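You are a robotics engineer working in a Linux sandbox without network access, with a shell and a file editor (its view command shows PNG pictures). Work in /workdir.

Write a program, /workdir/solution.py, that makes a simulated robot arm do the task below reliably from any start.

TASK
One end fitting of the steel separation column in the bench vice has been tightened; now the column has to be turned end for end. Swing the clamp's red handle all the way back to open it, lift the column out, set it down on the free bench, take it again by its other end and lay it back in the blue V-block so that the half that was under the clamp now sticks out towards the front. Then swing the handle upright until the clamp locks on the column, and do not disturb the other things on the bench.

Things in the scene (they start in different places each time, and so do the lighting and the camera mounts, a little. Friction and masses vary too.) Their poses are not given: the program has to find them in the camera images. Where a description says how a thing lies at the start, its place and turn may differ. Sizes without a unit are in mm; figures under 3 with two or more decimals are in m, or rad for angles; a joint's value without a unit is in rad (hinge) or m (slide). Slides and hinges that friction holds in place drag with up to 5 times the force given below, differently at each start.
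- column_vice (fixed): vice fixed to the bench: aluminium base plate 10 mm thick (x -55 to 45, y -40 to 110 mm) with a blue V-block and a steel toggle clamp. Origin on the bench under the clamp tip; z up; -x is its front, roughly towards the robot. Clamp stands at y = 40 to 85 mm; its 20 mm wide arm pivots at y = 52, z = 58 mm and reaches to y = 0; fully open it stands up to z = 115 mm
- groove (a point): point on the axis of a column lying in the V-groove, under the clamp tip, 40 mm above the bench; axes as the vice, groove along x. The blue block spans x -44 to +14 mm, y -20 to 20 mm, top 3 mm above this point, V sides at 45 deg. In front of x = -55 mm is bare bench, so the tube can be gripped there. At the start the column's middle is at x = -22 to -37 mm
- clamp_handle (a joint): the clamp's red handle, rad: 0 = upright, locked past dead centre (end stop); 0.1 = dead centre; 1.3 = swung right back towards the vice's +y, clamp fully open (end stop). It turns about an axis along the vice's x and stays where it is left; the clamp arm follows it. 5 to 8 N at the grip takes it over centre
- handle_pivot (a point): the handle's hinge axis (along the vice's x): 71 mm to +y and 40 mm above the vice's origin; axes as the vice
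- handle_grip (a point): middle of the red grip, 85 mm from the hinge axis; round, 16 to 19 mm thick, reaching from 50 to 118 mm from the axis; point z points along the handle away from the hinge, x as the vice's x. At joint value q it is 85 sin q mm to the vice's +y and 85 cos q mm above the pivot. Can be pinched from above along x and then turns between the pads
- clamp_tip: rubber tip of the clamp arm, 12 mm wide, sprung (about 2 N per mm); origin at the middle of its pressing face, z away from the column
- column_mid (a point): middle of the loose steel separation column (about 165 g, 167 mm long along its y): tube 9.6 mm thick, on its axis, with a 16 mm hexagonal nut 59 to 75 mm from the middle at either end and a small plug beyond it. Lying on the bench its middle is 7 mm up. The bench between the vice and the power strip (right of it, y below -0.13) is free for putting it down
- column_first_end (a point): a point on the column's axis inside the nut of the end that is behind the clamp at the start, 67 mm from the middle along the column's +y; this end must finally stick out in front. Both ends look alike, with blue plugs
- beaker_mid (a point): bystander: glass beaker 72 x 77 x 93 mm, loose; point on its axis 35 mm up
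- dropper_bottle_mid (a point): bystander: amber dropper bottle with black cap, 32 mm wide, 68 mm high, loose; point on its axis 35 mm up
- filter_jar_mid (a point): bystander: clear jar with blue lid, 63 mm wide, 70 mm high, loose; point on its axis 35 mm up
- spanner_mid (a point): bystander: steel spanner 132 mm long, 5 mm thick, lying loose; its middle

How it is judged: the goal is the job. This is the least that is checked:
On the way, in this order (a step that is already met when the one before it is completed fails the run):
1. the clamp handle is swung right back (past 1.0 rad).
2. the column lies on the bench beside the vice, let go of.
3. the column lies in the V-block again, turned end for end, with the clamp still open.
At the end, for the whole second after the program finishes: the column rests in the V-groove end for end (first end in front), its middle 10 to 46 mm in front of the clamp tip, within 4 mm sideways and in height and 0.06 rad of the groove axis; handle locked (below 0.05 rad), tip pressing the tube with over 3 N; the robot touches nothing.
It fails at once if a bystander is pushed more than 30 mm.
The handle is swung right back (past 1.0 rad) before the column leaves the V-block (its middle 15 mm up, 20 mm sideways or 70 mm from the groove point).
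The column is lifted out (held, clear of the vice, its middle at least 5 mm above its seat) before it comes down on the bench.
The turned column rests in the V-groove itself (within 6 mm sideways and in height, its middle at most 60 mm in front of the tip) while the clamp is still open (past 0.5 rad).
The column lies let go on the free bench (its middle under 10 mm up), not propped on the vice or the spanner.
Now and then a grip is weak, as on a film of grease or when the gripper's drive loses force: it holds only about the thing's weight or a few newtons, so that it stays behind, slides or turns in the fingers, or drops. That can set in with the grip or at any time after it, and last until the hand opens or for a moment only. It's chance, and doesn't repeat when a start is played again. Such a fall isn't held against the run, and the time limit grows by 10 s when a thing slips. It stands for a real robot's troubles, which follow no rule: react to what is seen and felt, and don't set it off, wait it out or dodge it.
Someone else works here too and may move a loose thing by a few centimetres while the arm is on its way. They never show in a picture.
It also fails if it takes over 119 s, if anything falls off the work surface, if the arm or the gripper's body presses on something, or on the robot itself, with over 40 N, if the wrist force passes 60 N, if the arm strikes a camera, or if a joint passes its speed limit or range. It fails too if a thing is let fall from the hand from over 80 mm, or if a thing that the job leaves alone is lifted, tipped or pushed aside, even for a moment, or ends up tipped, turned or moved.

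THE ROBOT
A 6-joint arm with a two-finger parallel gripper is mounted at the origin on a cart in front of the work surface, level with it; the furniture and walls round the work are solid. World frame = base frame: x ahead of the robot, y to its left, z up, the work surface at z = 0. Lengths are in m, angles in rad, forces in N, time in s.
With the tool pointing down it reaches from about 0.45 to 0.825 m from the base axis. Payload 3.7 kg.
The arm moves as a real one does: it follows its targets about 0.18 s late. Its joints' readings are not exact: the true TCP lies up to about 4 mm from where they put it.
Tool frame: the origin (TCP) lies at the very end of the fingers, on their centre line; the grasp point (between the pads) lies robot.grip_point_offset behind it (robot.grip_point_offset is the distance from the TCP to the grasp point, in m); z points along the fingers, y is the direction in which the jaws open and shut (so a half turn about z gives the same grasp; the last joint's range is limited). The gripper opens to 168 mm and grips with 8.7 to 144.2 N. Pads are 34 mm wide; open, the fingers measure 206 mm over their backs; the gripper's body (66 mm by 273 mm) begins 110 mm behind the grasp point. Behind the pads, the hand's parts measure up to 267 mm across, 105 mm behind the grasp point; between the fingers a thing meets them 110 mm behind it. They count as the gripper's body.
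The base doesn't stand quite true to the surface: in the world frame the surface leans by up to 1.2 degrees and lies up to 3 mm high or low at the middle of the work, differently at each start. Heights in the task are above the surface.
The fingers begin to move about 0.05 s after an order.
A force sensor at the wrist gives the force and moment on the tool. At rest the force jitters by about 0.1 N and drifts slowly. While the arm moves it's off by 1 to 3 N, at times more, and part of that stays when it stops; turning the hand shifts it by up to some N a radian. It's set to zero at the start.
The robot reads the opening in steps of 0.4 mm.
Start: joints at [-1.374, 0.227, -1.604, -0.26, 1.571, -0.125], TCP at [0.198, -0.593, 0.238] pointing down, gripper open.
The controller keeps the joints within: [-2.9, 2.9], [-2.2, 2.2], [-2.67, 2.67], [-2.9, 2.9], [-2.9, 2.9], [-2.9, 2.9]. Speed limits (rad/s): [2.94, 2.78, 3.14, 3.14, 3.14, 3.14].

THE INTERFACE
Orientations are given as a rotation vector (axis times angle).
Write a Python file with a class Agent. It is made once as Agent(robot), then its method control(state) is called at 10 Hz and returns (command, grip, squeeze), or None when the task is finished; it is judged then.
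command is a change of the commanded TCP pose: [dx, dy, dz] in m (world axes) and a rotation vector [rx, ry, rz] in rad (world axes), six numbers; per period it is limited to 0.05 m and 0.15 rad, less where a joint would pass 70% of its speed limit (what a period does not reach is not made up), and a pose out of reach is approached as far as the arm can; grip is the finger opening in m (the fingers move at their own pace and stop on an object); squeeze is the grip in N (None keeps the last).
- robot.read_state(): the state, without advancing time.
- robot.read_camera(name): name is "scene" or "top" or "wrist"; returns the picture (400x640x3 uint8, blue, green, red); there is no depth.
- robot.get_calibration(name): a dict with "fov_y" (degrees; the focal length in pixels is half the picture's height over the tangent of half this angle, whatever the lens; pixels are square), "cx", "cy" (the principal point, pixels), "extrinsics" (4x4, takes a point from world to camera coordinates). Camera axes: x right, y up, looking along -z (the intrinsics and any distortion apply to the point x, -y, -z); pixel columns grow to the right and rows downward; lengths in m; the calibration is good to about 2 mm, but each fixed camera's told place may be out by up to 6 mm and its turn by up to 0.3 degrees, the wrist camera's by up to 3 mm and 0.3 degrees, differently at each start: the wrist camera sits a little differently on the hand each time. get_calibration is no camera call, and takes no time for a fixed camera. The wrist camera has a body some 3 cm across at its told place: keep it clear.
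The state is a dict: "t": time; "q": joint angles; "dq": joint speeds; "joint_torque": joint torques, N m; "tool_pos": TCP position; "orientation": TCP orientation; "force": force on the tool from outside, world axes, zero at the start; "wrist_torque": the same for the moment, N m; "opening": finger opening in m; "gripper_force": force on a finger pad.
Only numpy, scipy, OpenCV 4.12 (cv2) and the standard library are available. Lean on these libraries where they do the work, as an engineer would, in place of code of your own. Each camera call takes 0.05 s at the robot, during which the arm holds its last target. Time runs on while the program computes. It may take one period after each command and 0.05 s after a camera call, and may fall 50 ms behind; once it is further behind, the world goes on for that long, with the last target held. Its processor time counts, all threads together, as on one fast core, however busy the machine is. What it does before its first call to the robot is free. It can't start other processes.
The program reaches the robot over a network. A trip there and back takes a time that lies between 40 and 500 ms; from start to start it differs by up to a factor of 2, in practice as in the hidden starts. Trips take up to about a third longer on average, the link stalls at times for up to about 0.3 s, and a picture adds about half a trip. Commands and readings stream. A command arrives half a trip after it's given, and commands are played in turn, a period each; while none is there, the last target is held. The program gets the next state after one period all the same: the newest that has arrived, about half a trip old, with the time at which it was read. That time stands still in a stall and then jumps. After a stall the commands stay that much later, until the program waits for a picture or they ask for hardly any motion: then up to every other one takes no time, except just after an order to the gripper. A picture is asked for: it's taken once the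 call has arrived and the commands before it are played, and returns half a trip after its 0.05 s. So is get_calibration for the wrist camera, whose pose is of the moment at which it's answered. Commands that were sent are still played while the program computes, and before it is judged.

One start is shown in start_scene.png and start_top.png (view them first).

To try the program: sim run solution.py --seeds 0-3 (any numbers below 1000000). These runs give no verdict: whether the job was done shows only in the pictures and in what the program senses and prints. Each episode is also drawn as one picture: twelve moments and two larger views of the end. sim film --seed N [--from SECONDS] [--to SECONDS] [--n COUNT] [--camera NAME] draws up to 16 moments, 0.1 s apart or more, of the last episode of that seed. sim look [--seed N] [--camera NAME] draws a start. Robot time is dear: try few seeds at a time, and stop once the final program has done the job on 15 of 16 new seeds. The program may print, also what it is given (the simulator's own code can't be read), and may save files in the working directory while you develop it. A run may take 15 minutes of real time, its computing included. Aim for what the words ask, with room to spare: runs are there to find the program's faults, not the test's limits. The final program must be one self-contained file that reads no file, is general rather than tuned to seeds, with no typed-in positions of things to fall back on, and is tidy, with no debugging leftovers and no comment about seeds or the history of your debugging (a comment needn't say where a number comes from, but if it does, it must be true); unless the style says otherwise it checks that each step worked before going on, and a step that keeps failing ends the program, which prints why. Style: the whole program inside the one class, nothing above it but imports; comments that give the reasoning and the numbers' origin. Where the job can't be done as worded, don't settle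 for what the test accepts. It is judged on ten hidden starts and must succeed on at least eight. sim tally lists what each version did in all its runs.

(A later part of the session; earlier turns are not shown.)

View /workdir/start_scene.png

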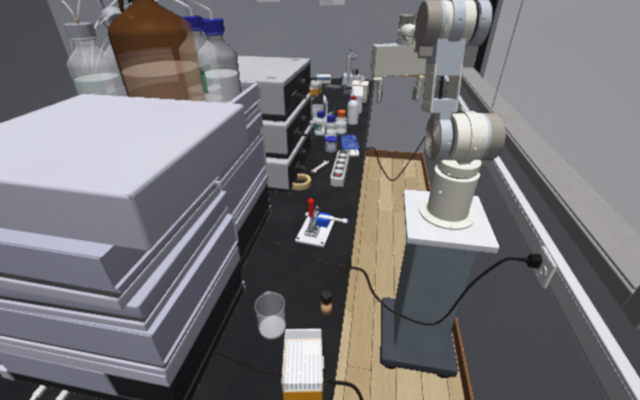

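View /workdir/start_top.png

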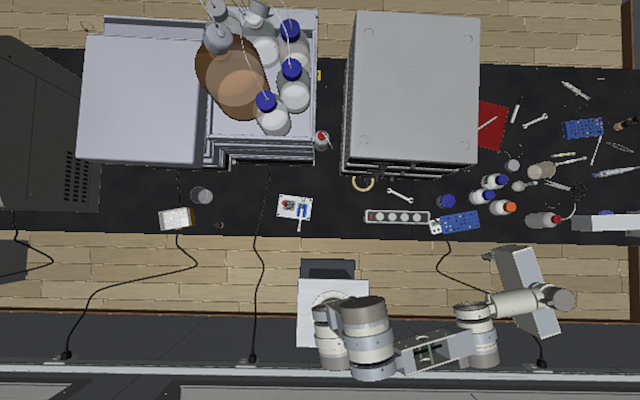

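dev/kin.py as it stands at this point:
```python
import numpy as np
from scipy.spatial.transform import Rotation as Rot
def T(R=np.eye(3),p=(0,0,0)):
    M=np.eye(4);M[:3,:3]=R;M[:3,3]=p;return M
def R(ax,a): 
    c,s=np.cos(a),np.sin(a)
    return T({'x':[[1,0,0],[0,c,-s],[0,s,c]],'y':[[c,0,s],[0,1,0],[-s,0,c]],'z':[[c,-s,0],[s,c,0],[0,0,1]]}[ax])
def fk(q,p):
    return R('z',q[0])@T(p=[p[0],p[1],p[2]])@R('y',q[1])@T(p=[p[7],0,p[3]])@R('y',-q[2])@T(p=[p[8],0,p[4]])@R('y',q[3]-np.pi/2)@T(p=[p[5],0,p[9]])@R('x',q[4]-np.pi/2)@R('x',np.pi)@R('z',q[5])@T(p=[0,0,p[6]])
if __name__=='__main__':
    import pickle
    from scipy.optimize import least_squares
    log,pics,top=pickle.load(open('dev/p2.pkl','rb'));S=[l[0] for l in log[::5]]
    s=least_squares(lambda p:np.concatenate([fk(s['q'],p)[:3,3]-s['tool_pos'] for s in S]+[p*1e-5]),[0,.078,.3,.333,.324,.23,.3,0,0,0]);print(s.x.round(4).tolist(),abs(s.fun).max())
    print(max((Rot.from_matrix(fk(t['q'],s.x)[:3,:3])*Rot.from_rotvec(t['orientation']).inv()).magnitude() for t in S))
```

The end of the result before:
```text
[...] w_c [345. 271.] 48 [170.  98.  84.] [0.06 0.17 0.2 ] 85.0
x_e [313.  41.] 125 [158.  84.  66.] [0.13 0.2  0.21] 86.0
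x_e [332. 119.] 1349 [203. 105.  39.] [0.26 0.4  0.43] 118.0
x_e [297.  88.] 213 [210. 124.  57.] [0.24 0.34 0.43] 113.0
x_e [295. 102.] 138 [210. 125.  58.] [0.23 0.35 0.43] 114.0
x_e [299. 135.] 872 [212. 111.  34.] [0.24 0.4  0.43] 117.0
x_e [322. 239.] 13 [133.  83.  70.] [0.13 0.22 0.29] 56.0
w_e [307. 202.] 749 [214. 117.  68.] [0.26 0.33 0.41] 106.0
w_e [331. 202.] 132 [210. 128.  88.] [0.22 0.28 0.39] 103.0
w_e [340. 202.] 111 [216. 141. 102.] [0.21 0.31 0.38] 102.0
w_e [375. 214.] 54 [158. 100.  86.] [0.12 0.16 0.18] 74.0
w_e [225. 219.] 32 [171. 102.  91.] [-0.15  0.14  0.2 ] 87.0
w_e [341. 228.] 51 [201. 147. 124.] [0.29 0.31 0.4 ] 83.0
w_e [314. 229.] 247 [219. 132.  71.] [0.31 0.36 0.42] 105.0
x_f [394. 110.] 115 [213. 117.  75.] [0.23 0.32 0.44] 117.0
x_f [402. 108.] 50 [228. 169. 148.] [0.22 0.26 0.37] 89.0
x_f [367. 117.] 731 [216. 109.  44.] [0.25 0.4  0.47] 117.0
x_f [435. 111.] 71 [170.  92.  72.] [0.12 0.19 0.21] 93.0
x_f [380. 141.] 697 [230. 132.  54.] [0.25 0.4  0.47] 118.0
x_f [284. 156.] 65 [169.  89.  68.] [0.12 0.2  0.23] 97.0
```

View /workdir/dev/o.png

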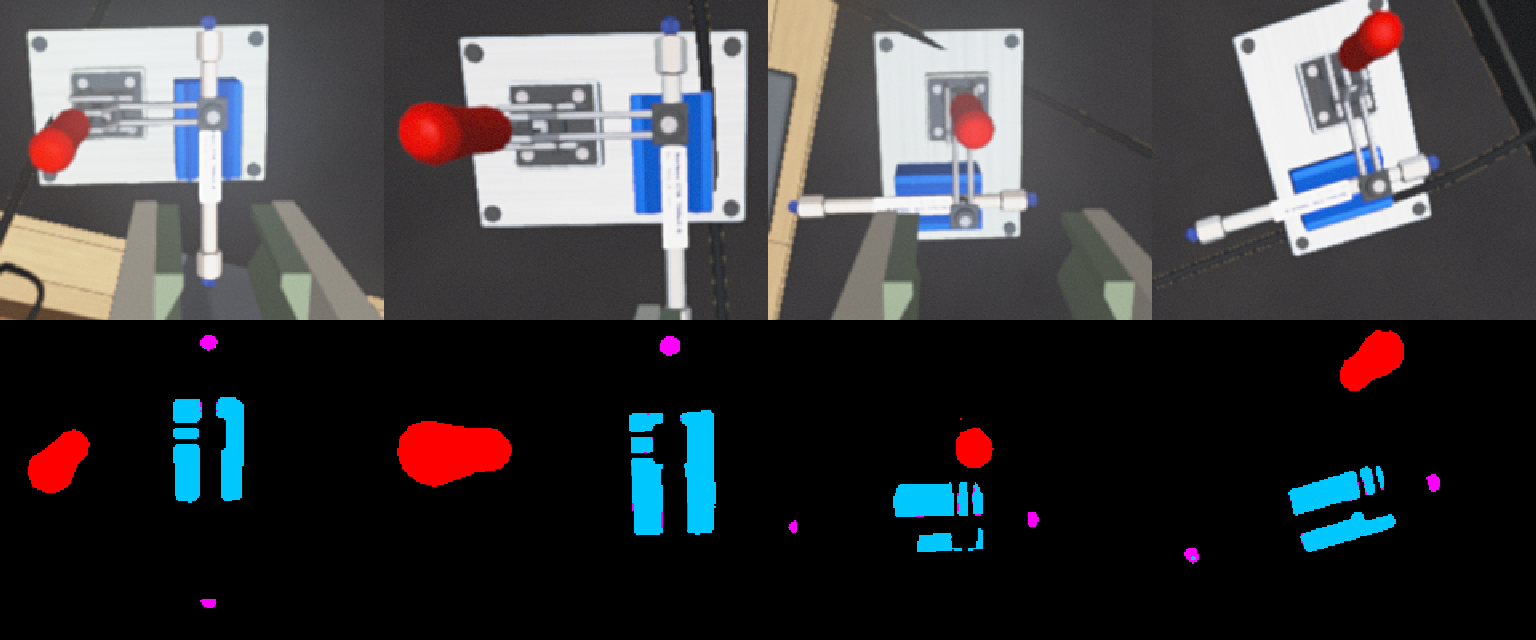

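```bash
cd /workdir; cat > solution.py <<'E'
import itertools
from types import SimpleNamespace

import cv2
import numpy as np
from scipy.optimize import least_squares
from scipy.spatial.transform import Rotation, Slerp


class Agent:
    """Turns the separation column end for end in its vice.

    The job is a generator that yields one command a period. Poses are 4x4 matrices, lengths
    in m. The top camera only finds the vice; all else is measured with the wrist camera, whose
    mount is calibrated on the fingers. The arm is stiff (60 N/mm measured against the bench)
    and its readings come late, so whatever may touch something rigid is held lightly: the
    fingers then give way before the wrist force is anywhere near its limit.
    """

    PERIOD = 0.1

    # The vice in its own frame and the column, from the task's description.
    PLATE = np.array([[-0.055, -0.04], [0.045, -0.04], [0.045, 0.11], [-0.055, 0.11]])
    PLATE_TOP = 0.01
    SOLIDS = np.array([[-0.055, 0.045, -0.04, 0.11, 0.010],     # x, x, y, y, top: plate,
                       [-0.044, 0.014, -0.02, 0.02, 0.043],     # V-block,
                       [-0.020, 0.020, 0.030, 0.19, 0.115]])    # open clamp with its handle
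    BLOCK_FRONT = -0.044
    GROOVE_Z = 0.04
    PIVOT = np.array([0.0, 0.071, 0.04])
    HANDLE_GRIP = 0.085
    HANDLE_STOP = 1.3
    LYING_Z = 0.007
    NUT_START = 0.059
    FREE_BENCH_END = -0.13

    # A plug's blob lies PLUG from the column's middle; seen over its nut, whose shoulder hides
    # the inner part, it seems further out by PLUG_SHIFT times the tangent of the viewing angle.
    PLUG = 0.079
    PLUG_SHIFT = 0.0037

    # The hand. Pad and finger sizes are the task's.
    PAD = 0.017
    FINGER = 0.019
    CAMERA_BODY = 0.02
    LOOK_OPENING = 0.06     # both plugs show between the fingers
    TUBE_OPENING = 0.028
    HANDLE_OPENING = 0.04
    CARRY_SQUEEZE = 30.0
    LIGHT_SQUEEZE = 12.0

    # The column is held GRIP_OFFSET from its middle, its axis GRIP_DEPTH above the fingertips,
    # which leaves them 2 mm above the bench. With its middle at SEAT_X (10 to 46 mm in front
    # of the tip is allowed) the pads are then 4 mm clear of the block.
    GRIP_OFFSET = 0.034
    GRIP_DEPTH = 0.005
    SEAT_X = -0.031
    LIFT = 0.017            # nuts and fingertips pass 6 mm or more above the block

    # ------------------------------------------------------------------ interface

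    def __init__(self, robot):
        self.robot = robot
        self.state = robot.read_state()
        self.cmd = self.hand()
        self.grip, self.squeeze = self.LOOK_OPENING, self.LIGHT_SQUEEZE
        self.vice = None
        self.column = None      # its frame: origin at the middle, x towards the first end
        self.steps = self.job()

    def control(self, state):
        self.state = state
        try:
            return next(self.steps), self.grip, self.squeeze
        except StopIteration:
            self.say("done")
        except RuntimeError as reason:
            self.say(f"giving up: {reason}")
        return None

    def say(self, text):
        print(f"{self.state['t']:5.1f} s  {text}")

    # ------------------------------------------------------------------ the job

    def job(self):
        yield from self.survey()
        yield from self.open_clamp()
        yield from self.turn_column()
        yield from self.lock_clamp()

    def survey(self):
        """Finds the vice, then fits it and the camera from three views at different ranges."""
        top = self.pinhole(self.robot.get_calibration("top"), self.robot.read_camera("top"))
        self.vice = self.search_plate(top, (0.33, 0.66), (self.FREE_BENCH_END, 0.55), 0.004)
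        told = self.pinhole(self.robot.get_calibration("wrist"), None)
        self.told_mount, self.told_focal = np.linalg.inv(self.cmd) @ told.camera, told.focal
        self.mount, self.focal, self.centre = self.told_mount, told.focal, told.centre

        # Swing round at the starting height, over the front edge of the bench.
        y = self.vice[1, 3] - 0.15
        yield from self.travel(self.down([0.42, -0.25, self.cmd[2, 3]], -0.5),
                               self.down([0.44, y, 0.19], 0.0), speed=0.35)
        views = [(yield from self.look())]
        x, y = self.vice[:2, 3]
        self.vice = self.search_plate(views[0], (x - 0.11, x + 0.11), (y - 0.11, y + 0.17), 0.002)
        yield from self.travel(self.over_groove(0.05), self.over_groove(0.0))
        views.append((yield from self.look()))
        yield from self.travel(self.over_groove(0.06), self.over_vice())
        views.append((yield from self.look()))
        self.fit_vice(views)
        self.column = self.vice @ self.pose([self.SEAT_X, 0, self.GROOVE_Z])
        self.handle = self.handle_angle(views[-1])
        self.lean = self.choose_lean()
        self.say(f"vice at {self.vice[:3, 3].round(4)}, yaw {self.yaw(self.vice):.3f}")

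    def open_clamp(self):
        for squeeze in (14.0, 16.0, 20.0, 24.0):
            yield from self.swing_handle(self.HANDLE_STOP - 0.03, squeeze)
            yield from self.travel(self.over_vice(), self.over_groove(0.05), self.over_groove(0.0))
            self.view = yield from self.look()
            self.handle = self.handle_angle(self.view)
            self.say(f"handle at {self.handle:.3f} rad")
            if self.handle > self.HANDLE_STOP - 0.15:
                return
            yield from self.travel(self.over_groove(0.06), self.over_vice())
        raise RuntimeError("the handle does not swing back")

    def turn_column(self):
        """Looks where the column is and makes the move that follows from that, until it is
        seated the other way round. A slip just leads to one more round."""
        rested = False
        for _ in range(9):
            yield from self.locate_column()
            place = self.whereabouts()
            local = np.linalg.inv(self.vice) @ self.column
            self.say(f"column: {place}, middle {local[:3, 3].round(4)} in the vice's frame")
            rested = rested or place == "bench"
            if rested and self.seated():
                return
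            # Only a hold on the first half, on the bench, can lay it in the block turned.
            grasp = self.plan_grasp((-1,), (self.GRIP_OFFSET,)) if place == "bench" else None
            direct = grasp is not None
            grasp = grasp or self.any_grasp(place)
            if (yield from self.pick(grasp)):
                yield from (self.lay_in_block(grasp) if direct else self.lay_on_bench(grasp))
        raise RuntimeError("the column keeps slipping or will not stay in the groove")

    def lock_clamp(self):
        yield from self.travel(self.over_groove(0.06), self.over_vice())
        for squeeze in (14.0, 16.0, 20.0, 24.0):
            yield from self.swing_handle(0.0, squeeze)
            yield from self.travel(self.over_vice())
            view = yield from self.look()
            self.handle = self.handle_angle(view)
            self.say(f"handle at {self.handle:.3f} rad")
            if self.handle < 0.035:
                if not (self.measure_column([view]) and self.seated(slack=0.003)):
                    raise RuntimeError("the clamp is locked but the column is not seen in its seat")
                return
        raise RuntimeError("the clamp does not lock")

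    # ------------------------------------------------------------------ the handle

    def handle_pose(self, angle, lean, back=0.0):
        """The hand pinching the handle at this angle, drawn back along the fingers by `back`.

        With no lean the jaws shut along the vice's x. To keep the long gripper body off the
        instruments the hand is rolled about the handle's own axis, which leaves the handle flat
        between the pads, and tilted about the jaws' axis, about which the handle turns anyway.
        """
        roll, side = lean
        s, c = np.sin(angle), np.cos(angle)
        y = self.vice[:3, :3] @ [np.cos(roll), -np.sin(roll) * c, np.sin(roll) * s]
        z = np.array([np.tan(roll), np.tan(side), -1.0])
        z = self.unit(z - y * (y @ z))
        grip = self.apply(self.vice, self.PIVOT + self.HANDLE_GRIP * np.array([0, s, c]))
        return self.pose(grip + z * (self.robot.grip_point_offset - back),
                         np.column_stack([np.cross(y, z), y, z]))

    def choose_lean(self):
        """The least lean that keeps the hand 20 mm off the instruments over the whole swing."""
        leans = sorted(itertools.product(np.arange(0, 0.71, 0.05), (0.0, 0.2, 0.4)),
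                       key=lambda lean: lean[0] + 0.3 * lean[1])
        return max(leans, key=lambda lean: min(0.02, *(
            self.clearance(self.handle_pose(angle, lean), self.HANDLE_OPENING)
            for angle in (0.0, 0.65, self.HANDLE_STOP))))

    def above_handle(self, angle):
        """Two poses leading away from the handle: past its end, then above all of the vice."""
        clear = self.handle_pose(angle, self.lean, back=0.06)
        high = clear.copy()
        high[2, 3] = max(high[2, 3], self.over_vice()[2, 3] - 0.04 * angle)
        return clear, high

    def swing_handle(self, goal, squeeze):
        """Pinches the handle, leads it round to the goal and draws back."""
        start = self.handle
        self.grip, self.squeeze = self.HANDLE_OPENING, squeeze
        clear, high = self.above_handle(start)
        yield from self.travel(high, clear, self.handle_pose(start, self.lean))
        yield from self.wait(2)
        self.grip = 0.0
        yield from self.wait(4)
        angle = start
        # 0.5 rad/s at most, starting gently and creeping up to the end stop.
        while angle != goal:
            rate = min(0.05, 0.01 + 0.4 * abs(angle - start), 0.004 + 0.2 * abs(goal - angle))
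            angle = goal if abs(goal - angle) <= rate else angle + rate * np.sign(goal - angle)
            yield self.step(self.handle_pose(angle, self.lean))
        yield from self.wait(3)
        self.grip = self.HANDLE_OPENING
        yield from self.wait(3)
        yield from self.travel(*self.above_handle(angle))
        self.grip = self.LOOK_OPENING

    # ------------------------------------------------------------------ the column

    def whereabouts(self):
        local = np.linalg.inv(self.vice) @ self.column
        axis = self.apply(local, np.outer(np.linspace(-0.083, 0.083, 15), [1, 0, 0]))
        if np.abs(axis[:, 1]).max() < 0.005 and abs(local[2, 3] - self.GROOVE_Z) < 0.005:
            return "groove"
        if self.vice_height(axis, 0.005).max() == 0 and local[2, 3] < self.LYING_Z + 0.009:
            return "bench"
        return "astray"

    def seated(self, slack=0.0):
        """In the groove, first end in front, 4 mm or more inside the range allowed."""
        local = np.linalg.inv(self.vice) @ self.column
        return (self.whereabouts() == "groove" and local[0, 0] < 0
                and -0.042 - slack < local[0, 3] < -0.014 + slack)

    def grasp_pose(self, column, sense, offset, depth=GRIP_DEPTH):
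        """The hand on a column, `offset` short of its middle; the tool's x, and so the camera,
        points to the first end for sense 1 and to the other for sense -1."""
        return column @ self.pose([-sense * offset, 0, -depth], np.diag([sense, -sense, -1.0]))

    def plan_grasp(self, senses, offsets):
        """The first of these grasps that the wrist can turn to and the fingers have room for."""
        on_bench = self.whereabouts() == "bench"
        for offset, sense in itertools.product(offsets, senses):
            hand = self.reachable(self.grasp_pose(self.column, sense, offset))
            if (abs(self.wrist_angle(hand)) > 2.8
                    or self.clearance(hand, self.TUBE_OPENING) < 0.008):
                continue
            width = self.TUBE_OPENING / 2 + self.FINGER
            tips = self.apply(hand, np.array(list(itertools.product(
                np.linspace(-self.PAD, self.PAD, 5), np.linspace(-width, width, 9), [0.0]))))
            local = self.apply(np.linalg.inv(self.vice), tips)
            floor = self.vice_height(local, 0.0005)
            if on_bench:    # the column itself is the best measure of the bench under it
                under = self.apply(np.linalg.inv(self.column), tips)[:, 2] + self.LYING_Z
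                floor = np.maximum(floor * 2 - self.PLATE_TOP, local[:, 2] - under)
            rise = max(0.0, (floor + 0.0015 - local[:, 2]).max())
            if rise < 0.002:
                hand[2, 3] += rise
                return SimpleNamespace(hand=hand, sense=sense, offset=offset,
                                       hold=np.linalg.inv(hand) @ self.column)
        return None

    def any_grasp(self, place):
        """A grasp for taking the column to the free bench."""
        offsets = [self.GRIP_OFFSET, 0.02, 0.04, 0.0, self.NUT_START + 0.008]
        local = np.linalg.inv(self.vice) @ self.column
        senses = (1, -1) if local[0, 0] > 0 else (-1, 1)
        if place == "groove":
            # The pads must fit between block and nut: 4 mm off the block or else midway.
            least = local[0, 3] - self.BLOCK_FRONT + self.PAD
            most = self.NUT_START - self.PAD
            snug = max(self.GRIP_OFFSET, min(least + 0.004, (least + most) / 2))
            offsets = [max(snug, least + 0.001), offsets[-1]] if least < most + 0.002 else offsets[-1:]
            senses = senses[:1]
        grasp = self.plan_grasp(senses, offsets)
        if grasp is None:
            raise RuntimeError("the column lies where the fingers cannot get at it")
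        return grasp

    def pick(self, grasp):
        """Grips and lifts the column. If it does not come along, lets go and returns False."""
        self.grip, self.squeeze = self.TUBE_OPENING, self.CARRY_SQUEEZE
        yield from self.travel(self.raised(grasp.hand, 0.025), self.raised(grasp.hand, 0.015),
                               grasp.hand, speed=0.1)
        yield from self.wait(1)
        self.grip = 0.0
        view = yield from self.look()
        grasp.plug = self.far_plug(view, grasp)
        if self.holding() and grasp.plug is not None:
            yield from self.travel(self.raised(grasp.hand, self.LIFT), speed=0.08)
            if (yield from self.held_true(grasp)):
                return True
            self.squeeze = self.LIGHT_SQUEEZE
            yield from self.travel(self.raised(grasp.hand, 0.001), speed=0.05)
        self.say("the column did not come along")
        yield from self.release(grasp)
        return False

    def holding(self):
        """Tube (9.6 mm) or nut (14 to 16 mm) between the pads."""
        return 0.006 < self.state["opening"] < 0.021

    def far_plug(self, view, grasp):
        """The pixel of the plug at the held column's long end, if it is about where it belongs."""
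        expected = self.project(view, self.apply(view.hand @ grasp.hold,
                                                 np.array([grasp.sense * self.PLUG, 0, 0])))
        plug = min(self.plugs(view), key=lambda p: np.linalg.norm(p - expected), default=None)
        return plug if plug is not None and np.linalg.norm(plug - expected) < 15 else None

    def held_true(self, grasp):
        """Whether the column sits in the hand as it did when gripped. The plug shifts 1.6 px
        for each mm it slides, and 1.5 px sideways for 0.08 rad of droop."""
        view = yield from self.look()
        plug = self.far_plug(view, grasp)
        if plug is None or not self.holding():
            return False
        sideways, lengthways = np.abs(plug - grasp.plug)
        return sideways < 1.5 and lengthways < 4.0

    def bench_spot(self):
        """Where the column is to lie: midway between vice and power strip, as near the robot
        as the elbow allows. Lying diagonally it can be gripped either way round within the
        wrist's range, and the gripper's body points into the gap between the instruments."""
        corners = self.apply(self.vice, np.column_stack([self.PLATE, np.zeros(4)]))
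        y = np.clip((corners[:, 1].min() + self.FREE_BENCH_END) / 2, -0.015, 0.05)
        spot = self.vice @ self.pose([0, 0, self.LYING_Z], Rotation.from_euler(
            "z", -0.8 - self.yaw(self.vice)).as_matrix())
        normal = self.vice[:3, 2]
        shift = np.array([0.455, y]) - spot[:2, 3]
        spot[:3, 3] += [*shift, -normal[:2] @ shift / normal[2]]
        return spot

    def beside_vice(self, hand):
        """This hand pose moved level to where the column is clear of the vice's right side."""
        y = self.apply(np.linalg.inv(self.vice), hand[:3, 3])[1]
        moved = hand.copy()
        moved[:3, 3] -= self.vice[:3, 1] * max(0.0, y + 0.095)
        moved[0, 3] = max(moved[0, 3], np.sqrt(max(0.0, 0.425 ** 2 - moved[1, 3] ** 2)))
        return moved

    def lay_on_bench(self, grasp):
        # A column picked up askew is laid down askew: the hand stays upright.
        spot = self.bench_spot()
        goal = self.grasp_pose(spot, grasp.sense, grasp.offset, -grasp.hold[2, 3]
                               - grasp.hold[2, 0] * -grasp.sense * grasp.offset)
        hover = self.raised(goal, self.LIFT)
        route = []
        if self.whereabouts() == "astray":      # clear the block wherever it is
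            route.append(self.raised(self.cmd, max(0.0, self.over_groove(0.0)[2, 3] - self.cmd[2, 3])))
        route.append(self.beside_vice(route[-1] if route else self.cmd))
        if abs(self.turn(route[-1], hover)) > 1.3:      # make wide turns far from the vice
            route.append(self.pose(hover[:3, 3], route[-1][:3, :3]))
        if (yield from self.carry(grasp, *route, hover)):
            firm = yield from self.held_true(grasp)
            yield from self.set_down(goal, firm)
        yield from self.release(grasp, regrasp=-1)

    def lay_in_block(self, grasp):
        seat = self.vice @ self.pose([self.SEAT_X, 0, self.GROOVE_Z], np.diag([-1.0, -1.0, 1.0]))
        goal = self.reachable(seat @ np.linalg.inv(grasp.hold))
        hover = self.raised(goal, self.LIFT)
        beside = self.beside_vice(hover)
        route = []
        if abs(self.turn(self.cmd, hover)) > 0.5:
            # The long end sweeps 120 mm, so turn away from the vice and the instruments.
            point = self.cmd[:3, 3].copy()
            point[:2] = np.minimum(point[:2], [0.48, self.vice[1, 3] - 0.17])
            route = [self.pose(point, self.cmd[:3, :3]), self.pose(point, beside[:3, :3])]
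        if (yield from self.carry(grasp, *route, beside)):
            if not (yield from self.held_true(grasp)):
                self.say("the column has shifted in the fingers")
                height = self.apply(np.linalg.inv(self.vice), beside[:3, 3])[2]
                yield from self.set_down(self.raised(
                    beside, self.LYING_Z - self.GRIP_DEPTH - height), firm=False)
            elif (yield from self.carry(grasp, hover)):
                yield from self.set_down(goal, firm=True)
        yield from self.release(grasp)

    def carry(self, grasp, *poses):
        """Travels with the column, keeping track of it; stops if it leaves the fingers."""
        for command in self.travel(*poses):
            if not self.holding():
                self.say("the column has dropped")
                yield command
                return False
            self.column = self.hand() @ grasp.hold
            yield command
        return True

    def set_down(self, goal, firm):
        """Lowers the column to where the hand is at `goal`. If it is held true the last
        millimetres are felt for, at 1.5 mm/s so that the late reading costs under 1.5 mm of
        sliding in the pads. If not, its drooping end lands first and pivots it level."""
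        self.squeeze = self.LIGHT_SQUEEZE
        yield from self.travel(self.raised(goal, 0.003), speed=0.06)
        if not firm:
            return
        forces = []
        for height in np.arange(0.003, -0.0025, -0.00015):
            forces.append(self.state["force"][2])
            if len(forces) > 5 and np.mean(forces[-2:]) - np.median(forces[:-2]) > 1.5:
                yield self.step(self.raised(goal, height + 0.0005))
                return
            yield self.step(self.raised(goal, height))

    def release(self, grasp, regrasp=None):
        """Lets go, rises, and takes a picture from above the grip that is likely to be next."""
        if self.holding():
            self.column = self.cmd @ grasp.hold
        self.grip = self.TUBE_OPENING
        yield from self.wait(3)
        route = [self.raised(self.cmd, 0.03)]
        yield from self.travel(*route)
        self.grip = self.LOOK_OPENING
        if regrasp and self.whereabouts() == "bench":
            hand = self.reachable(self.raised(self.grasp_pose(self.column, regrasp, self.GRIP_OFFSET), 0.03))
            if abs(self.wrist_angle(hand)) < 2.8:
                yield from self.travel(hand)
        self.view = yield from self.look()

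    def locate_column(self):
        """Measures the column from the last picture and, as needed, from more."""
        if not (self.measure_column([self.view]) and self.whereabouts() != "astray"):
            yield from self.search_column()
        if self.whereabouts() != "bench":
            return
        # The fingertips go to 2 mm off the bench, so the measure that counts is the one made
        # from just above the grip. It also shows if the column has been moved meanwhile.
        for _ in range(4):
            grasp = self.plan_grasp((-1,), (self.GRIP_OFFSET,)) or self.any_grasp("bench")
            above = self.raised(grasp.hand, 0.03)
            if (np.linalg.norm(above[:3, 3] - self.cmd[:3, 3]) < 0.012
                    and abs(self.turn(self.cmd, above)) < 0.15):
                return
            yield from self.travel(self.raised(above, max(0.0, self.cmd[2, 3] - above[2, 3]) / 2), above)
            self.view = yield from self.look()
            if not self.measure_column([self.view]):
                yield from self.search_column()
            if self.whereabouts() != "bench":
                return
        raise RuntimeError("the column does not keep still on the bench")

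    def search_column(self):
        """Finds a column that is not where it was left, by triangulation from higher up."""
        self.say("searching for the column")
        x, y = self.column[:2, 3]
        height = self.over_vice()[2, 3]
        self.grip = 0.16
        yield from self.travel(self.raised(self.cmd, max(0.0, height - 0.05 - self.cmd[2, 3])))
        views = []
        for dx, dy in ((-0.06, -0.06), (-0.06, 0.04), (-0.11, -0.13), (0.0, 0.0), (-0.11, 0.11)):
            yield from self.travel(self.reachable(self.down(
                [np.clip(x + dx, 0.39, 0.5), np.clip(y + dy, -0.05, 0.38), height], 0.0)), speed=0.3)
            view = yield from self.look()
            if self.plug_pair(view) is not None:
                views.append(view)
            if len(views) > 1 and self.measure_column(views[-2:]):
                self.grip = self.LOOK_OPENING
                return
        raise RuntimeError("the column is nowhere to be seen")

    # ------------------------------------------------------------------ vision

    def pinhole(self, calibration, image):
        return SimpleNamespace(image=image, camera=np.linalg.inv(calibration["extrinsics"]),
                               focal=200 / np.tan(np.radians(calibration["fov_y"]) / 2),
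                               centre=np.array([calibration["cx"], calibration["cy"]]))

    def look(self):
        """A wrist picture of the arm at rest, which it is two lags after the last command."""
        yield from self.wait(4)
        image = self.robot.read_camera("wrist")
        self.state = self.robot.read_state()
        hand = self.hand()
        return SimpleNamespace(image=image, hand=hand, opening=self.state["opening"],
                               camera=hand @ self.mount, focal=self.focal, centre=self.centre)

    def project(self, view, points):
        local = (points - view.camera[:3, 3]) @ view.camera[:3, :3]
        return view.centre + view.focal * local[..., :2] * [-1, 1] / local[..., 2:]

    def at_height(self, view, pixel, height):
        """The point at this height that shows at this pixel."""
        ray = view.camera[:3, :3] @ [*((pixel - view.centre) * [1, -1] / view.focal), -1]
        return view.camera[:3, 3] + ray * (height - view.camera[2, 3]) / ray[2]

    def search_plate(self, view, xs, ys, cell):
        """The vice's rough pose: a bright plate on a dark bench with blue near its origin,
        matched at every place and turn in a picture rectified to the plate's height."""
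        x, y = np.meshgrid(np.arange(*xs, cell), np.arange(*ys, cell), indexing="ij")
        pixels = self.project(view, np.dstack([x, y, np.full_like(x, self.PLATE_TOP)]))
        flat = cv2.remap(view.image, pixels.astype(np.float32), None, cv2.INTER_LINEAR)
        flat = flat.astype(np.float32)
        light = flat.max(axis=2)
        dark, bright = np.percentile(light, [30, 97])
        light = np.clip((light - dark) / (0.7 * (bright - dark)), 0, 1)
        blue = (flat[..., 0] - flat[..., 2] > 50).astype(np.float32)
        half = int(0.115 / cell)
        u, v = np.mgrid[-half:half + 1, -half:half + 1] * cell
        middle = self.PLATE.mean(axis=0)
        best = (-np.inf,)
        for yaw in np.arange(-0.51, 0.52, 0.03):
            a, b = np.cos(yaw) * u + np.sin(yaw) * v, np.cos(yaw) * v - np.sin(yaw) * u
            outside = np.maximum(np.abs(a) - 0.05, np.abs(b) - 0.075)
            inner, outer = (outside < 0) & (outside > -0.012), (outside > 0) & (outside < 0.012)
            kernel = (inner / inner.sum() - outer / outer.sum()).astype(np.float32)
            score = cv2.filter2D(light, -1, kernel, borderType=cv2.BORDER_CONSTANT)
            score *= cv2.blur(blue, (half, half)) > 0.02
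            index = np.unravel_index(score.argmax(), score.shape)
            best = max(best, (score[index], yaw, x[index], y[index]))
        if best[0] < 0.3:
            raise RuntimeError("the vice is not to be seen")
        turn = Rotation.from_euler("z", best[1]).as_matrix()
        return self.pose([*best[2:], 0] - turn @ [*middle, 0], turn)

    def plate_edges(self, view):
        """Segments of the plate's outline, bright side on their right in the picture. Edges
        whose side face shows are left out, as it blurs them."""
        eye = self.apply(np.linalg.inv(self.vice), view.camera[:3, 3])[:2]
        return [([*b, self.PLATE_TOP], [*a, self.PLATE_TOP], 30)
                for a, b in zip(self.PLATE, np.roll(self.PLATE, -1, axis=0))
                if (eye - a) @ [b[1] - a[1], a[0] - b[0]] < 0]

    def finger_edges(self, view):
        """Segments on the fingers in the tool frame, measured from wrist pictures: the tip, the
        back, and the front edge of the pad's upper face."""
        right = [([0.0170, 0.0105, 0.0], [0.0170, 0.0160, 0.0], 6),
                 ([0.0170, 0.0178, 0.0], [0.0170, 0.0201, -0.08], 16),
                 ([0.0162, 0.0015, -0.065], [0.0162, 0.0075, -0.065], 6)]
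        gap, mirror = np.array([0, view.opening / 2, 0]), np.array([1, -1, 1])
        return ([(a + gap, b + gap, n) for a, b, n in right]
                + [((b + gap) * mirror, (a + gap) * mirror, n) for a, b, n in right])

    def find_edges(self, view, frame, segments, reach):
        """For points along the segments (given in `frame`), the steepest fall in brightness
        within `reach` pixels across them. Returns the points, the pixels and the normals."""
        points = np.vstack([np.linspace(a, b, n + 2)[1:-1] for a, b, n in segments])
        along = np.vstack([np.tile(np.subtract(b, a), (n, 1)) for a, b, n in segments])
        pixels = self.project(view, self.apply(frame, points))
        along = self.project(view, self.apply(frame, points + 0.01 * along)) - pixels
        normals = self.unit(along[:, ::-1] * [1, -1])
        shifts = np.arange(-reach - 0.5, reach + 0.6, 0.25)
        grey = cv2.cvtColor(view.image, cv2.COLOR_BGR2GRAY).astype(np.float32)
        across = (pixels[:, None] + shifts[:, None] * normals[:, None]).astype(np.float32)
        profiles = cv2.remap(grey, across, None, cv2.INTER_LINEAR, borderMode=cv2.BORDER_REPLICATE)
        fall, shifts = profiles[:, :-4] - profiles[:, 4:], shifts[2:-2]
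        peak, where = fall.max(axis=1), shifts[fall.argmax(axis=1)]
        weights = np.clip(fall - 0.4 * peak[:, None], 1e-9, None) * (np.abs(shifts - where[:, None]) < 2)
        found = pixels + normals * (weights @ shifts / weights.sum(axis=1))[:, None]
        good = (peak > 6) & (np.abs(where) < reach - 0.4)
        return points[good], found[good], normals[good]

    def fit_vice(self, views):
        """Fits the vice's pose together with the camera to the edges of plate and fingers."""
        rough = self.vice
        # Spreads: vice place and turn, camera place and turn (the task's tolerances), focal
        # length, the hand's tilt from its joint readings, and bright edges' bloom in pixels.
        spread = np.array([0.02, 0.02, 0.005, 0.01, 0.01, 0.1] + [0.002] * 3 + [0.003] * 3
                          + [0.008, 0.004, 0.004, 0.3])

        def adopt(scaled):
            p = scaled * spread
            turns = Rotation.from_rotvec([p[3:6], p[9:12], [p[13], p[14], 0]]).as_matrix()
            self.vice = rough @ self.pose(p[:3], turns[0])
            self.mount = self.told_mount @ self.pose(p[6:9], turns[1])
            self.focal = self.told_focal * (1 + p[12])
            for view in views:
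                view.true_hand = view.hand @ self.pose([0, 0, 0], turns[2])
                view.camera, view.focal = view.true_hand @ self.mount, self.focal
            return p[15]

        def misfits(scaled):
            bloom = adopt(scaled)
            return np.concatenate([
                ((pixels - self.project(view, self.apply(self.vice if on_plate else view.true_hand, points)))
                 * normals).sum(axis=1) - bloom for view, on_plate, points, pixels, normals in edges])

        def residuals(scaled):
            # Cauchy loss on the edges only, as a cable or the handle may cross them. Errors
            # along one edge are far from independent, so each point counts as a whole pixel off.
            misfit = misfits(scaled)
            return np.concatenate([np.sign(misfit) * scale * np.sqrt(np.log1p((misfit / scale) ** 2)), scaled])

        scaled = np.zeros(len(spread))
        for reach, scale in ((10, 3.0), (5, 1.0), (3, 0.5)):
            adopt(scaled)
            edges = [(view, True, *self.find_edges(view, self.vice, self.plate_edges(view), reach))
                     for view in views]
            edges += [(view, False, *self.find_edges(view, view.true_hand, self.finger_edges(view), reach))
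                      for view in views]
            scaled = least_squares(residuals, scaled, max_nfev=8).x
        fitting = np.abs(misfits(scaled)) < 1.0
        self.fit = (scaled * spread, fitting.sum(), len(fitting))
        if fitting.sum() < 250:
            raise RuntimeError("the vice's outline does not match its picture")

    def handle_angle(self, view):
        """The angle at which the red grip's outline best covers the picture's red."""
        blue, green, red = cv2.split(view.image.astype(np.int16))
        mask = ((red > 45) & (red - np.maximum(green, blue) > 0.45 * red)).astype(np.uint8)
        ring = np.linspace(0, 2 * np.pi, 16, endpoint=False)
        ring = np.column_stack([np.cos(ring), np.sin(ring)])

        def overlap(angle):
            # Two balls, 16 and 19 mm thick, span the grip from 50 to 118 mm.
            balls = self.apply(self.vice, self.PIVOT + np.outer(
                [0.056, 0.1085], [0, np.sin(angle), np.cos(angle)]))
            radii = view.focal * np.array([0.008, 0.0095]) / -self.apply(np.linalg.inv(view.camera), balls)[:, 2]
            outline = self.project(view, balls)[:, None] + radii[:, None, None] * ring
            shape = np.zeros_like(mask)
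            hull = cv2.convexHull(np.round(outline.reshape(-1, 2) * 16).astype(np.int32))
            cv2.fillConvexPoly(shape, hull, 1, shift=4)
            return cv2.countNonZero(shape & mask) / max(1, cv2.countNonZero(shape))

        angle = max(np.arange(-0.05, 1.4, 0.05), key=overlap)
        angles = angle + np.arange(-0.06, 0.061, 0.005)
        scores = np.array([overlap(a) for a in angles])
        if scores.max() < 0.5:
            raise RuntimeError("the handle is not to be seen")
        return float(np.average(angles, weights=np.clip(scores - scores.max() + 0.03, 0, None)))

    def plugs(self, view):
        """Centres of small violet-blue blobs. The V-block's blue is greener: (G-R)/(B-R) is
        0.3 to 0.4 there and 0.2 at most on a plug, whatever grey it is blurred with."""
        blue, green, red = cv2.split(cv2.GaussianBlur(view.image, (3, 3), 0.7).astype(np.float32))
        chroma = blue - np.maximum(green, red)
        block = ((chroma > 20) & (green - red > 0.27 * (blue - red))).astype(np.uint8)
        block = cv2.dilate(cv2.erode(block, np.ones((4, 4))), np.ones((7, 7)))
        count, labels, stats, _ = cv2.connectedComponentsWithStats(((chroma > 20) & (block == 0)).astype(np.uint8))
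        found = []
        for label in range(1, count):
            left, top, width, height, area = stats[label]
            if area >= 12 and max(width, height) < 26:
                box = np.s_[top:top + height, left:left + width]
                weights = (chroma[box] - 15) * (labels[box] == label)
                if weights.max() > 20:
                    moments = cv2.moments(weights)
                    found.append(np.array([left + moments["m10"] / moments["m00"],
                                           top + moments["m01"] / moments["m00"]]))
        return found

    def plug_pair(self, view):
        """The pixels of the column's two plugs, the first end's first: two blobs about a
        column's length apart with bright metal between. The ends look alike, so the first is
        the one nearer to the direction in which it was last known to point."""
        grey = view.image.min(axis=2)
        pairs = []
        for a, b in itertools.combinations(self.plugs(view), 2):
            ends = np.array([self.at_height(view, p, self.vice[2, 3] + 0.02) for p in (a, b)])
            span = ends[0] - ends[1]
            columns, rows = np.linspace(a, b, 24)[2:-2].round().astype(int).T
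            metal = np.mean(grey[rows, columns] > 100)
            if (0.125 < np.linalg.norm(span) < 0.19 and metal > 0.55
                    and np.linalg.norm(ends.mean(axis=0) - self.column[:3, 3]) < 0.25):
                pairs.append((metal, (a, b) if span @ self.column[:3, 0] > 0 else (b, a)))
        return np.array(max(pairs, key=lambda pair: pair[0])[1]) if pairs else None

    def measure_column(self, views):
        """Fits the column's pose to its plugs. One view gives its range from its length but
        has to take it as level; two views give its slope too. Returns whether it was seen."""
        pairs = [self.plug_pair(view) for view in views]
        if any(pair is None for pair in pairs):
            return False

        def frame(p):
            return self.vice @ self.pose(p[:3], Rotation.from_euler("ZY", [p[3], p[4], ][:2]).as_matrix())

        def residuals(p):
            column, misfits = frame(p), [[p[4] * (1000 if len(views) == 1 else 3)]]
            for view, pair in zip(views, pairs):
                eye = self.apply(np.linalg.inv(column), view.camera[:3, 3])
                signs = np.array([1, -1])
                slant = np.maximum(0, self.PLUG - signs * eye[0]) / np.hypot(*eye[1:])
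                ends = np.outer(signs * (self.PLUG + self.PLUG_SHIFT * slant), [1, 0, 0])
                misfits.append((self.project(view, self.apply(column, ends)) - pair).ravel())
            return np.concatenate(misfits)

        ends = self.apply(np.linalg.inv(self.vice), np.array(
            [self.at_height(views[0], p, self.vice[2, 3] + 0.02) for p in pairs[0]]))
        span = ends[0] - ends[1]
        fit = least_squares(residuals, [*ends.mean(axis=0), np.arctan2(span[1], span[0]), 0.0],
                            x_scale=[0.01, 0.01, 0.01, 0.1, 0.1])
        if np.abs(fit.fun).max() > 2.5 or not -0.004 < fit.x[2] < 0.07:
            return False
        self.column = frame(fit.x)
        return True

    # ------------------------------------------------------------------ workspace

    def over_groove(self, extra):
        """Above the tube's front part, fingertips 30 mm higher than for gripping it."""
        seat = self.vice @ self.pose([self.SEAT_X, 0, self.GROOVE_Z + 0.03 + extra])
        return self.reachable(self.grasp_pose(seat, 1, self.GRIP_OFFSET))

    def over_vice(self):
        """Fingertips 25 mm above the upright handle, camera over the plate."""
        hand = self.vice @ self.down([-0.07, 0.045, 0.183], 0.0)
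        hand[0, 3] = min(hand[0, 3], 0.47)
        return hand

    def vice_height(self, points, margin):
        """The height of the vice under these points of its frame; 0 beside it."""
        x0, x1, y0, y1, top = self.SOLIDS.T
        x, y = points[:, :1], points[:, 1:2]
        return (top * ((x > x0 - margin) & (x < x1 + margin)
                       & (y > y0 - margin) & (y < y1 + margin))).max(axis=1)

    def clearance(self, hand, opening):
        """How far fingers, gripper body and camera stay from the instruments behind the work.
        These are fixed furniture; their fronts were triangulated from wrist pictures."""
        width = opening / 2 + self.FINGER
        boxes = (((-self.PAD, self.PAD), (-width, width), (0.0, -0.116)),
                 ((-0.033, 0.033), np.linspace(-0.137, 0.137, 12), (-0.116, -0.2)),
                 [(c - self.CAMERA_BODY, c + self.CAMERA_BODY) for c in self.mount[:3, 3]])
        x, y, _ = self.apply(hand, np.array([p for box in boxes for p in itertools.product(*box)])).T
        middle = 0.657 - x
        left, right = np.maximum(0.615 - x, 0.472 - y), np.maximum(0.612 - x, y + 0.012)
        knobs = np.maximum(0.56 - x, y + 0.11)
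        return min(middle.min(), left.min(), right.min(), knobs.min())

    def reachable(self, hand):
        """The elbow folds to its limit with the wrist, 313 mm up the tool's axis, about 0.39 m
        from the base's axis. Nearer than 0.40 m the hand is tilted to keep the wrist out there."""
        wrist = self.apply(hand, np.array([0, 0, -0.313]))
        tilt = max(0.0, 0.40 - np.hypot(*wrist[:2])) / 0.313
        turn = Rotation.from_rotvec(tilt * self.unit(np.array([-wrist[1], wrist[0], 0.0])))
        return self.pose(hand[:3, 3], turn.as_matrix() @ hand[:3, :3])

    def wrist_angle(self, hand):
        """The last joint's angle for a hand pointing down: the base's angle less the hand's
        yaw. The wrist stands 78 mm to the left of the arm's plane."""
        x, y = hand[:2, 3]
        base = np.arctan2(y, x) - np.arcsin(0.078 / np.hypot(x, y))
        return (base - self.yaw(hand) + np.pi) % (2 * np.pi) - np.pi

    def turn(self, start, end):
        """The change of yaw between two poses, the way round that the last joint's range allows."""
        direct = self.yaw(end) - self.yaw(start)
        by_joint = self.wrist_angle(start) - self.wrist_angle(end)
        return direct + 2 * np.pi * np.round((by_joint - direct) / (2 * np.pi))

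    # ------------------------------------------------------------------ motion

    def hand(self):
        return self.pose(self.state["tool_pos"], Rotation.from_rotvec(self.state["orientation"]).as_matrix())

    def step(self, target):
        command = np.concatenate([target[:3, 3] - self.cmd[:3, 3], Rotation.from_matrix(
            target[:3, :3] @ self.cmd[:3, :3].T).as_rotvec()])
        self.cmd = target
        return command

    def wait(self, periods):
        for _ in range(periods):
            yield np.zeros(6)

    def travel(self, *poses, speed=0.2, spin=1.35):
        """Passes through the poses, rounding the corners by about 1 cm. The speeds keep within
        the limits of a command, so that the commanded pose is known without reading it."""
        keys = [self.cmd]
        for pose in poses:
            turn = self.turn(keys[-1], pose)
            if abs(turn) > 2.5:
                keys.append(self.pose((keys[-1][:3, 3] + pose[:3, 3]) / 2, Rotation.from_euler(
                    "z", turn / 2).as_matrix() @ keys[-1][:3, :3]))
            keys.append(pose)
        keys = np.array(keys)
        places, turns = keys[:, :3, 3], Rotation.from_matrix(keys[:, :3, :3])
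        spans = np.maximum(np.linalg.norm(np.diff(places, axis=0), axis=1) / speed,
                           (turns[1:] * turns[:-1].inv()).magnitude() / spin)
        times = np.concatenate([[0], np.cumsum(spans + 1e-4)])
        ticks = np.pad(np.linspace(0, times[-1], int(np.ceil(times[-1] / self.PERIOD)) + 1), (2, 3), "edge")
        path = np.column_stack([np.interp(ticks, times, axis) for axis in places.T])
        attitudes = Slerp(times, turns)(ticks)
        weights = np.array([1, 2, 2, 1]) / 6
        for i in range(len(ticks) - 3):
            yield self.step(self.pose(weights @ path[i:i + 4], attitudes[i:i + 4].mean(weights).as_matrix()))

    # ------------------------------------------------------------------ geometry

    @staticmethod
    def pose(place, turn=np.eye(3)):
        matrix = np.eye(4)
        matrix[:3, :3], matrix[:3, 3] = turn, place
        return matrix

    def down(self, place, yaw):
        return self.pose(place, Rotation.from_euler("xz", [np.pi, yaw]).as_matrix())

    def raised(self, pose, height):
        return self.pose(pose[:3, 3] + [0, 0, height], pose[:3, :3])

    @staticmethod
    def apply(pose, points):
        return points @ pose[:3, :3].T + pose[:3, 3]

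    @staticmethod
    def unit(vectors):
        return vectors / np.linalg.norm(vectors, axis=-1, keepdims=True)

    @staticmethod
    def yaw(pose):
        return np.arctan2(pose[1, 0], pose[0, 0])
E
cat > dev/wrap.py <<'E'

import pickle, os, time, sys
Base = Agent
class Agent(Base):
    def __init__(s, robot):
        s.L=[]; s.V=[]; s.notes=[]
        s.dir='/workdir/dev/runs/%d'%len(os.listdir('/workdir/dev/runs')); os.mkdir(s.dir); print(s.dir)
        super().__init__(robot)
    def where(s):
        g=s.steps; n=[]
        while g is not None and getattr(g,'gi_frame',None) is not None: n.append(g.gi_code.co_name); g=g.gi_yieldfrom
        return '/'.join(n[1:])
    def control(s, st):
        t=time.process_time(); out=super().control(st); t=time.process_time()-t
        s.L.append(dict(st=st,cmd=s.cmd.copy(),grip=s.grip,sq=s.squeeze,w=s.where(),cpu=t))
        with open(s.dir+'/log.pkl','ab') as f: pickle.dump(s.L[-1],f)
        return out
    def look(s):
        v=yield from super().look()
        with open(s.dir+'/views.pkl','ab') as f: pickle.dump((s.state['t'],v,s.vice,s.column,s.state['q']),f)
        return v
    def fit_vice(s,views):
        with open(s.dir+'/fit.pkl','wb') as f: pickle.dump((views,s.vice,s.told_mount,s.told_focal),f)
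        try: super().fit_vice(views)
        finally: print('fit',np.round(s.fit[0],4).tolist(),s.fit[1:])
    def choose_lean(s):
        l=super().choose_lean(); print('lean',np.round(l,2),'handle',round(s.handle,3)); return l
    def far_plug(s,view,grasp):
        p=super().far_plug(view,grasp); print('   plug',None if p is None else p.round(2),'open %.4f'%s.state['opening'],'t %.1f'%s.state['t']); return p
E
mkdir -p dev/runs; cat > dev/go.sh <<'E'
cd /workdir; cat solution.py dev/wrap.py $2 > dev/run.py; sim run dev/run.py --seeds $1
E
cat > dev/off.py <<'E'
import sys,pickle,numpy as np,cv2,time
sys.path.insert(0,'/workdir');from solution import *
np.set_printoptions(precision=4,suppress=True,linewidth=200)
def loadall(f):
    o=[]
    with open(f,'rb') as h:
        while True:
            try:o.append(pickle.load(h))
            except EOFError:return o
def blank():
    a=Agent.__new__(Agent);a.robot=SimpleNamespace(grip_point_offset=.0115);a.state={'t':0};return a
E
cat > dev/t1.py <<'E'
exec(open('dev/off.py').read())
log,pics,top=pickle.load(open('dev/p2.pkl','rb'));a=blank()
t=time.time();a.vice=a.search_plate(a.pinhole(*top),(0.33,0.66),(-.13,.55),.004);print(a.vice[:3,3],a.yaw(a.vice),time.time()-t)
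V={}
for tag,im,c,st in pics:
    v=a.pinhole(c,im);a.state=st;v.hand=a.hand();v.opening=st['opening'];V[tag]=v
a.told_mount=a.mount=np.linalg.inv(v.hand)@v.camera;a.told_focal=v.focal
x,y=a.vice[:2,3];t=time.time();a.vice=a.search_plate(V['b'],(x-.11,x+.11),(y-.11,y+.17),.002);print(a.vice[:3,3],a.yaw(a.vice),time.time()-t)
t=time.time();a.fit_vice([V[k] for k in 'bde']);print(a.fit,a.vice,time.time()-t)
t=time.time();print([a.handle_angle(V[k]) for k in 'bde'],time.time()-t)
t=time.time();print(a.choose_lean(),time.time()-t)
a.column=a.vice@a.pose([-.03,0,.04])
for k in ['b','d','e','bd']: t=time.time();print(k,a.measure_column([V[i] for i in k]),(np.linalg.inv(a.vice)@a.column)[:3,[0,3]].T.ravel(),time.time()-t)
for x,y,yaw in[(.5,.21,-.28),(.544,.145,.14),(.517,.34,-.165),(.537,.337,-.3),(.545,.342,.3),(.545,.2,-.3),(.48,.26,-.26),(.42,.137,.3)]:
    a.vice=a.pose([x,y,0],Rotation.from_euler('z',yaw).as_matrix());l=a.choose_lean();H=a.handle_pose(1.3,l)
    print(x,y,yaw,np.round(l,2),[round(a.clearance(a.handle_pose(q,l),.04),3) for q in(0,.65,1.3)],a.apply(H,np.array([[-.033,-.137,-.116],[.033,-.137,-.116]])).round(3).tolist())
E
python3 dev/t1.py
```

```text
[0.5455 0.3349 0.    ] -0.26999999999999974 0.04860830307006836
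[0.545  0.3259 0.    ] -0.26999999999999974 0.06357622146606445
(array([-0.0016, -0.0007, -0.0001, -0.0015, -0.0005, -0.009 ,  0.0011, -0.0017,  0.0024, -0.0006,  0.0009, -0.0012,  0.0076, -0.0008,  0.0006, -0.0968]), np.int64(445), 455) [[ 0.9613  0.2754 -0.0001  0.5432]
 [-0.2754  0.9613  0.0015  0.3257]
 [ 0.0005 -0.0015  1.     -0.0001]
 [ 0.      0.      0.      1.    ]] 0.061798095703125
[0.021479953878461064, -0.011295977673625432, 0.007272963296961197] 0.01961374282836914
(np.float64(0.7000000000000001), 0.0) 0.009525299072265625
b True [ 1.      0.0013 -0.     -0.037  -0.0003  0.0412] 0.01339101791381836
d True [ 1.     -0.0026 -0.     -0.0358 -0.0001  0.042 ] 0.01244211196899414
e True [ 0.9998  0.022  -0.     -0.0359 -0.0019  0.0398] 0.012082099914550781
bd True [ 1.     -0.0015  0.0056 -0.0364 -0.0003  0.0411] 0.023334741592407227
0.5 0.21 -0.28 [0.35 0.  ] [np.float64(0.021), np.float64(0.022), np.float64(0.02)] [[0.375, 0.374, 0.111], [0.396, 0.436, 0.119]]
0.544 0.145 0.14 [0.7 0.2] [np.float64(0.021), np.float64(0.061), np.float64(0.091)] [[0.352, 0.256, 0.053], [0.349, 0.322, 0.063]]
0.517 0.34 -0.165 [0.45 0.4 ] [np.float64(0.032), np.float64(0.035), np.float64(0.022)] [[0.37, 0.462, 0.076], [0.374, 0.522, 0.103]]
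0.537 0.337 -0.3 [0.7 0.4] [np.float64(0.061), np.float64(0.032), np.float64(-0.004)] [[0.41, 0.481, 0.029], [0.416, 0.54, 0.059]]
0.545 0.342 0.3 [0.7 0.4] [np.float64(0.02), np.float64(0.053), np.float64(0.061)] [[0.34, 0.416, 0.05], [0.325, 0.479, 0.064]]
0.545 0.2 -0.3 [0.65 0.  ] [np.float64(0.033), np.float64(0.031), np.float64(0.025)] [[0.417, 0.37, 0.056], [0.437, 0.431, 0.072]]
0.48 0.26 -0.26 [0.2 0. ] [np.float64(0.026), np.float64(0.023), np.float64(0.021)] [[0.361, 0.418, 0.137], [0.38, 0.481, 0.141]]
0.42 0.137 0.3 [0. 0.] [np.float64(0.117), np.float64(0.133), np.float64(0.119)] [[0.254, 0.211, 0.167], [0.234, 0.274, 0.167]]
```

```bash
cd /workdir; python3 - <<'E'
s=open('solution.py').read()
a=s.index('        roll, side = lean\n');b=s.index('    def above_handle')
s=s[:a]+'''        upright_roll, open_roll, side, radius = lean
        roll = np.interp(angle, [0, self.HANDLE_STOP], [upright_roll, open_roll])
        s, c = np.sin(angle), np.cos(angle)
        y = self.vice[:3, :3] @ [np.cos(roll), -np.sin(roll) * c, np.sin(roll) * s]
        z = np.array([np.tan(roll), np.tan(side), -1.0])
        z = self.unit(z - y * (y @ z))
        grip = self.apply(self.vice, self.PIVOT + radius * np.array([0, s, c]))
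        return self.pose(grip + z * (self.robot.grip_point_offset - back),
                         np.column_stack([np.cross(y, z), y, z]))

    def choose_lean(self):
        """The least lean that keeps the hand 16 mm off the instruments over the whole swing:
        leaning brings the body's other end down towards the bystanders. In the tightest corner
        it also helps to pinch the grip nearer to the hinge."""
        def room(angle, lean):
            return min(0.016, self.clearance(self.handle_pose(angle, lean), self.HANDLE_OPENING))

        options = []
        for side, radius in itertools.product((0.0, 0.2, 0.4), (self.HANDLE_GRIP, 0.072)):
            rolls = [max(np.arange(0, most, 0.05), key=lambda roll: room(
                angle, (roll, roll, side, radius)) - 0.02 * roll)
                for angle, most in ((0.0, 0.9), (self.HANDLE_STOP, 0.7))]
            lean = (*rolls, side, radius)
            worst = min(room(angle, lean) for angle in np.linspace(0, self.HANDLE_STOP, 6))
            options.append((worst - 0.02 * (rolls[1] + 0.4 * side) + 0.1 * radius, lean))
        return max(options)[1]

'''+s[b:]
s=s.replace("HANDLE_OPENING = 0.04","HANDLE_OPENING = 0.036").replace("(-0.116, -0.2)","(-0.121, -0.2)")
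open('solution.py','w').write(s)
t=open('dev/t1.py').read().replace("[round(a.clearance(a.handle_pose(q,l),.04),3) for q in(0,.65,1.3)]","[round(float(a.clearance(a.handle_pose(q,l),.036)),3) for q in(0,.3,.65,1,1.3)]")
open('dev/t1.py','w').write(t)
E
python3 dev/t1.py | tail -14; bash dev/go.sh 1
```

```text
[0.021479953878461064, -0.011295977673625432, 0.007272963296961197] 0.01396799087524414
(np.float64(0.6000000000000001), np.float64(0.55), 0.0, 0.072) 0.016440868377685547
b True [ 1.      0.0013 -0.     -0.037  -0.0003  0.0412] 0.013527154922485352
d True [ 1.     -0.0026 -0.     -0.0358 -0.0001  0.042 ] 0.012962579727172852
e True [ 0.9998  0.022  -0.     -0.0359 -0.0019  0.0398] 0.01270151138305664
bd True [ 1.     -0.0015  0.0056 -0.0364 -0.0003  0.0411] 0.025255203247070312
0.5 0.21 -0.28 [0.35 0.35 0.   0.08] [0.021, 0.023, 0.023, 0.023, 0.022] [[0.375, 0.374, 0.111], [0.396, 0.436, 0.119]]
0.544 0.145 0.14 [0.75 0.2  0.   0.08] [0.023, 0.023, 0.028, 0.029, 0.019] [[0.371, 0.252, 0.14], [0.366, 0.318, 0.139]]
0.517 0.34 -0.165 [0.3  0.25 0.4  0.08] [0.015, 0.018, 0.019, 0.018, 0.015] [[0.377, 0.454, 0.108], [0.384, 0.514, 0.136]]
0.537 0.337 -0.3 [0.55 0.45 0.   0.07] [0.02, 0.018, 0.014, 0.009, -0.001] [[0.407, 0.493, 0.09], [0.43, 0.554, 0.101]]
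0.545 0.342 0.3 [0.8  0.35 0.   0.08] [0.022, 0.034, 0.011, 0.024, 0.02] [[0.344, 0.43, 0.118], [0.332, 0.495, 0.114]]
0.545 0.2 -0.3 [0.6  0.6  0.   0.08] [0.024, 0.024, 0.023, 0.021, 0.019] [[0.416, 0.37, 0.066], [0.438, 0.431, 0.08]]
0.48 0.26 -0.26 [0.   0.1  0.2  0.07] [0.023, 0.019, 0.017, 0.017, 0.018] [[0.361, 0.384, 0.14], [0.378, 0.446, 0.155]]
0.42 0.137 0.3 [0.   0.   0.   0.08] [0.117, 0.125, 0.133, 0.127, 0.119] [[0.254, 0.211, 0.167], [0.234, 0.274, 0.167]]
seed 1: stopped at 42.79 s: the arm or the gripper's body pressed on something with over 40 N (gripper body/arm wrist3 on detector_unit_2_c4) (42.79 s, 0.16 s of it while the program computed)
  peaks (forces smoothed over 0.04 s; joint_speed as a share of its limit): {'wrist_N': 38.19, 'joint_speed': 0.43}
  printed:
    /workdir/dev/runs/0
    fit [0.0028, -0.0026, -0.0035, 0.0008, 0.0089, -0.0001, 0.0017, 0.0004, 0.0025, 0.0048, -0.0006, -0.0042, 0.0098, -0.0062, 0.0034, -0.0505] (np.int64(393), 409)
    lean [0.   0.   0.   0.08] handle 0.005
      8.1 s  vice at [ 0.4397  0.2434 -0.0035], yaw 0.270
     18.6 s  handle at 1.106 rad
     27.6 s  handle at 1.250 rad
     27.6 s  column: groove, middle [-0.0318  0.0008  0.0431] in the vice's frame
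       plug [351.86  66.55] open 0.0090 t 29.2
       plug [351.99  66.67] open 0.0090 t 30.6
       plug [352.05  66.51] open 0.0090 t 33.0
     38.6 s  column: bench, middle [-0.0424 -0.2095  0.0089] in the vice's frame
       plug [352.49  64.91] open 0.0090 t 40.2
       plug [352.61  64.96] open 0.0090 t 41.7
seed 1 drawn, picture: /workdir/pics/film_4_1.png
1 run
```

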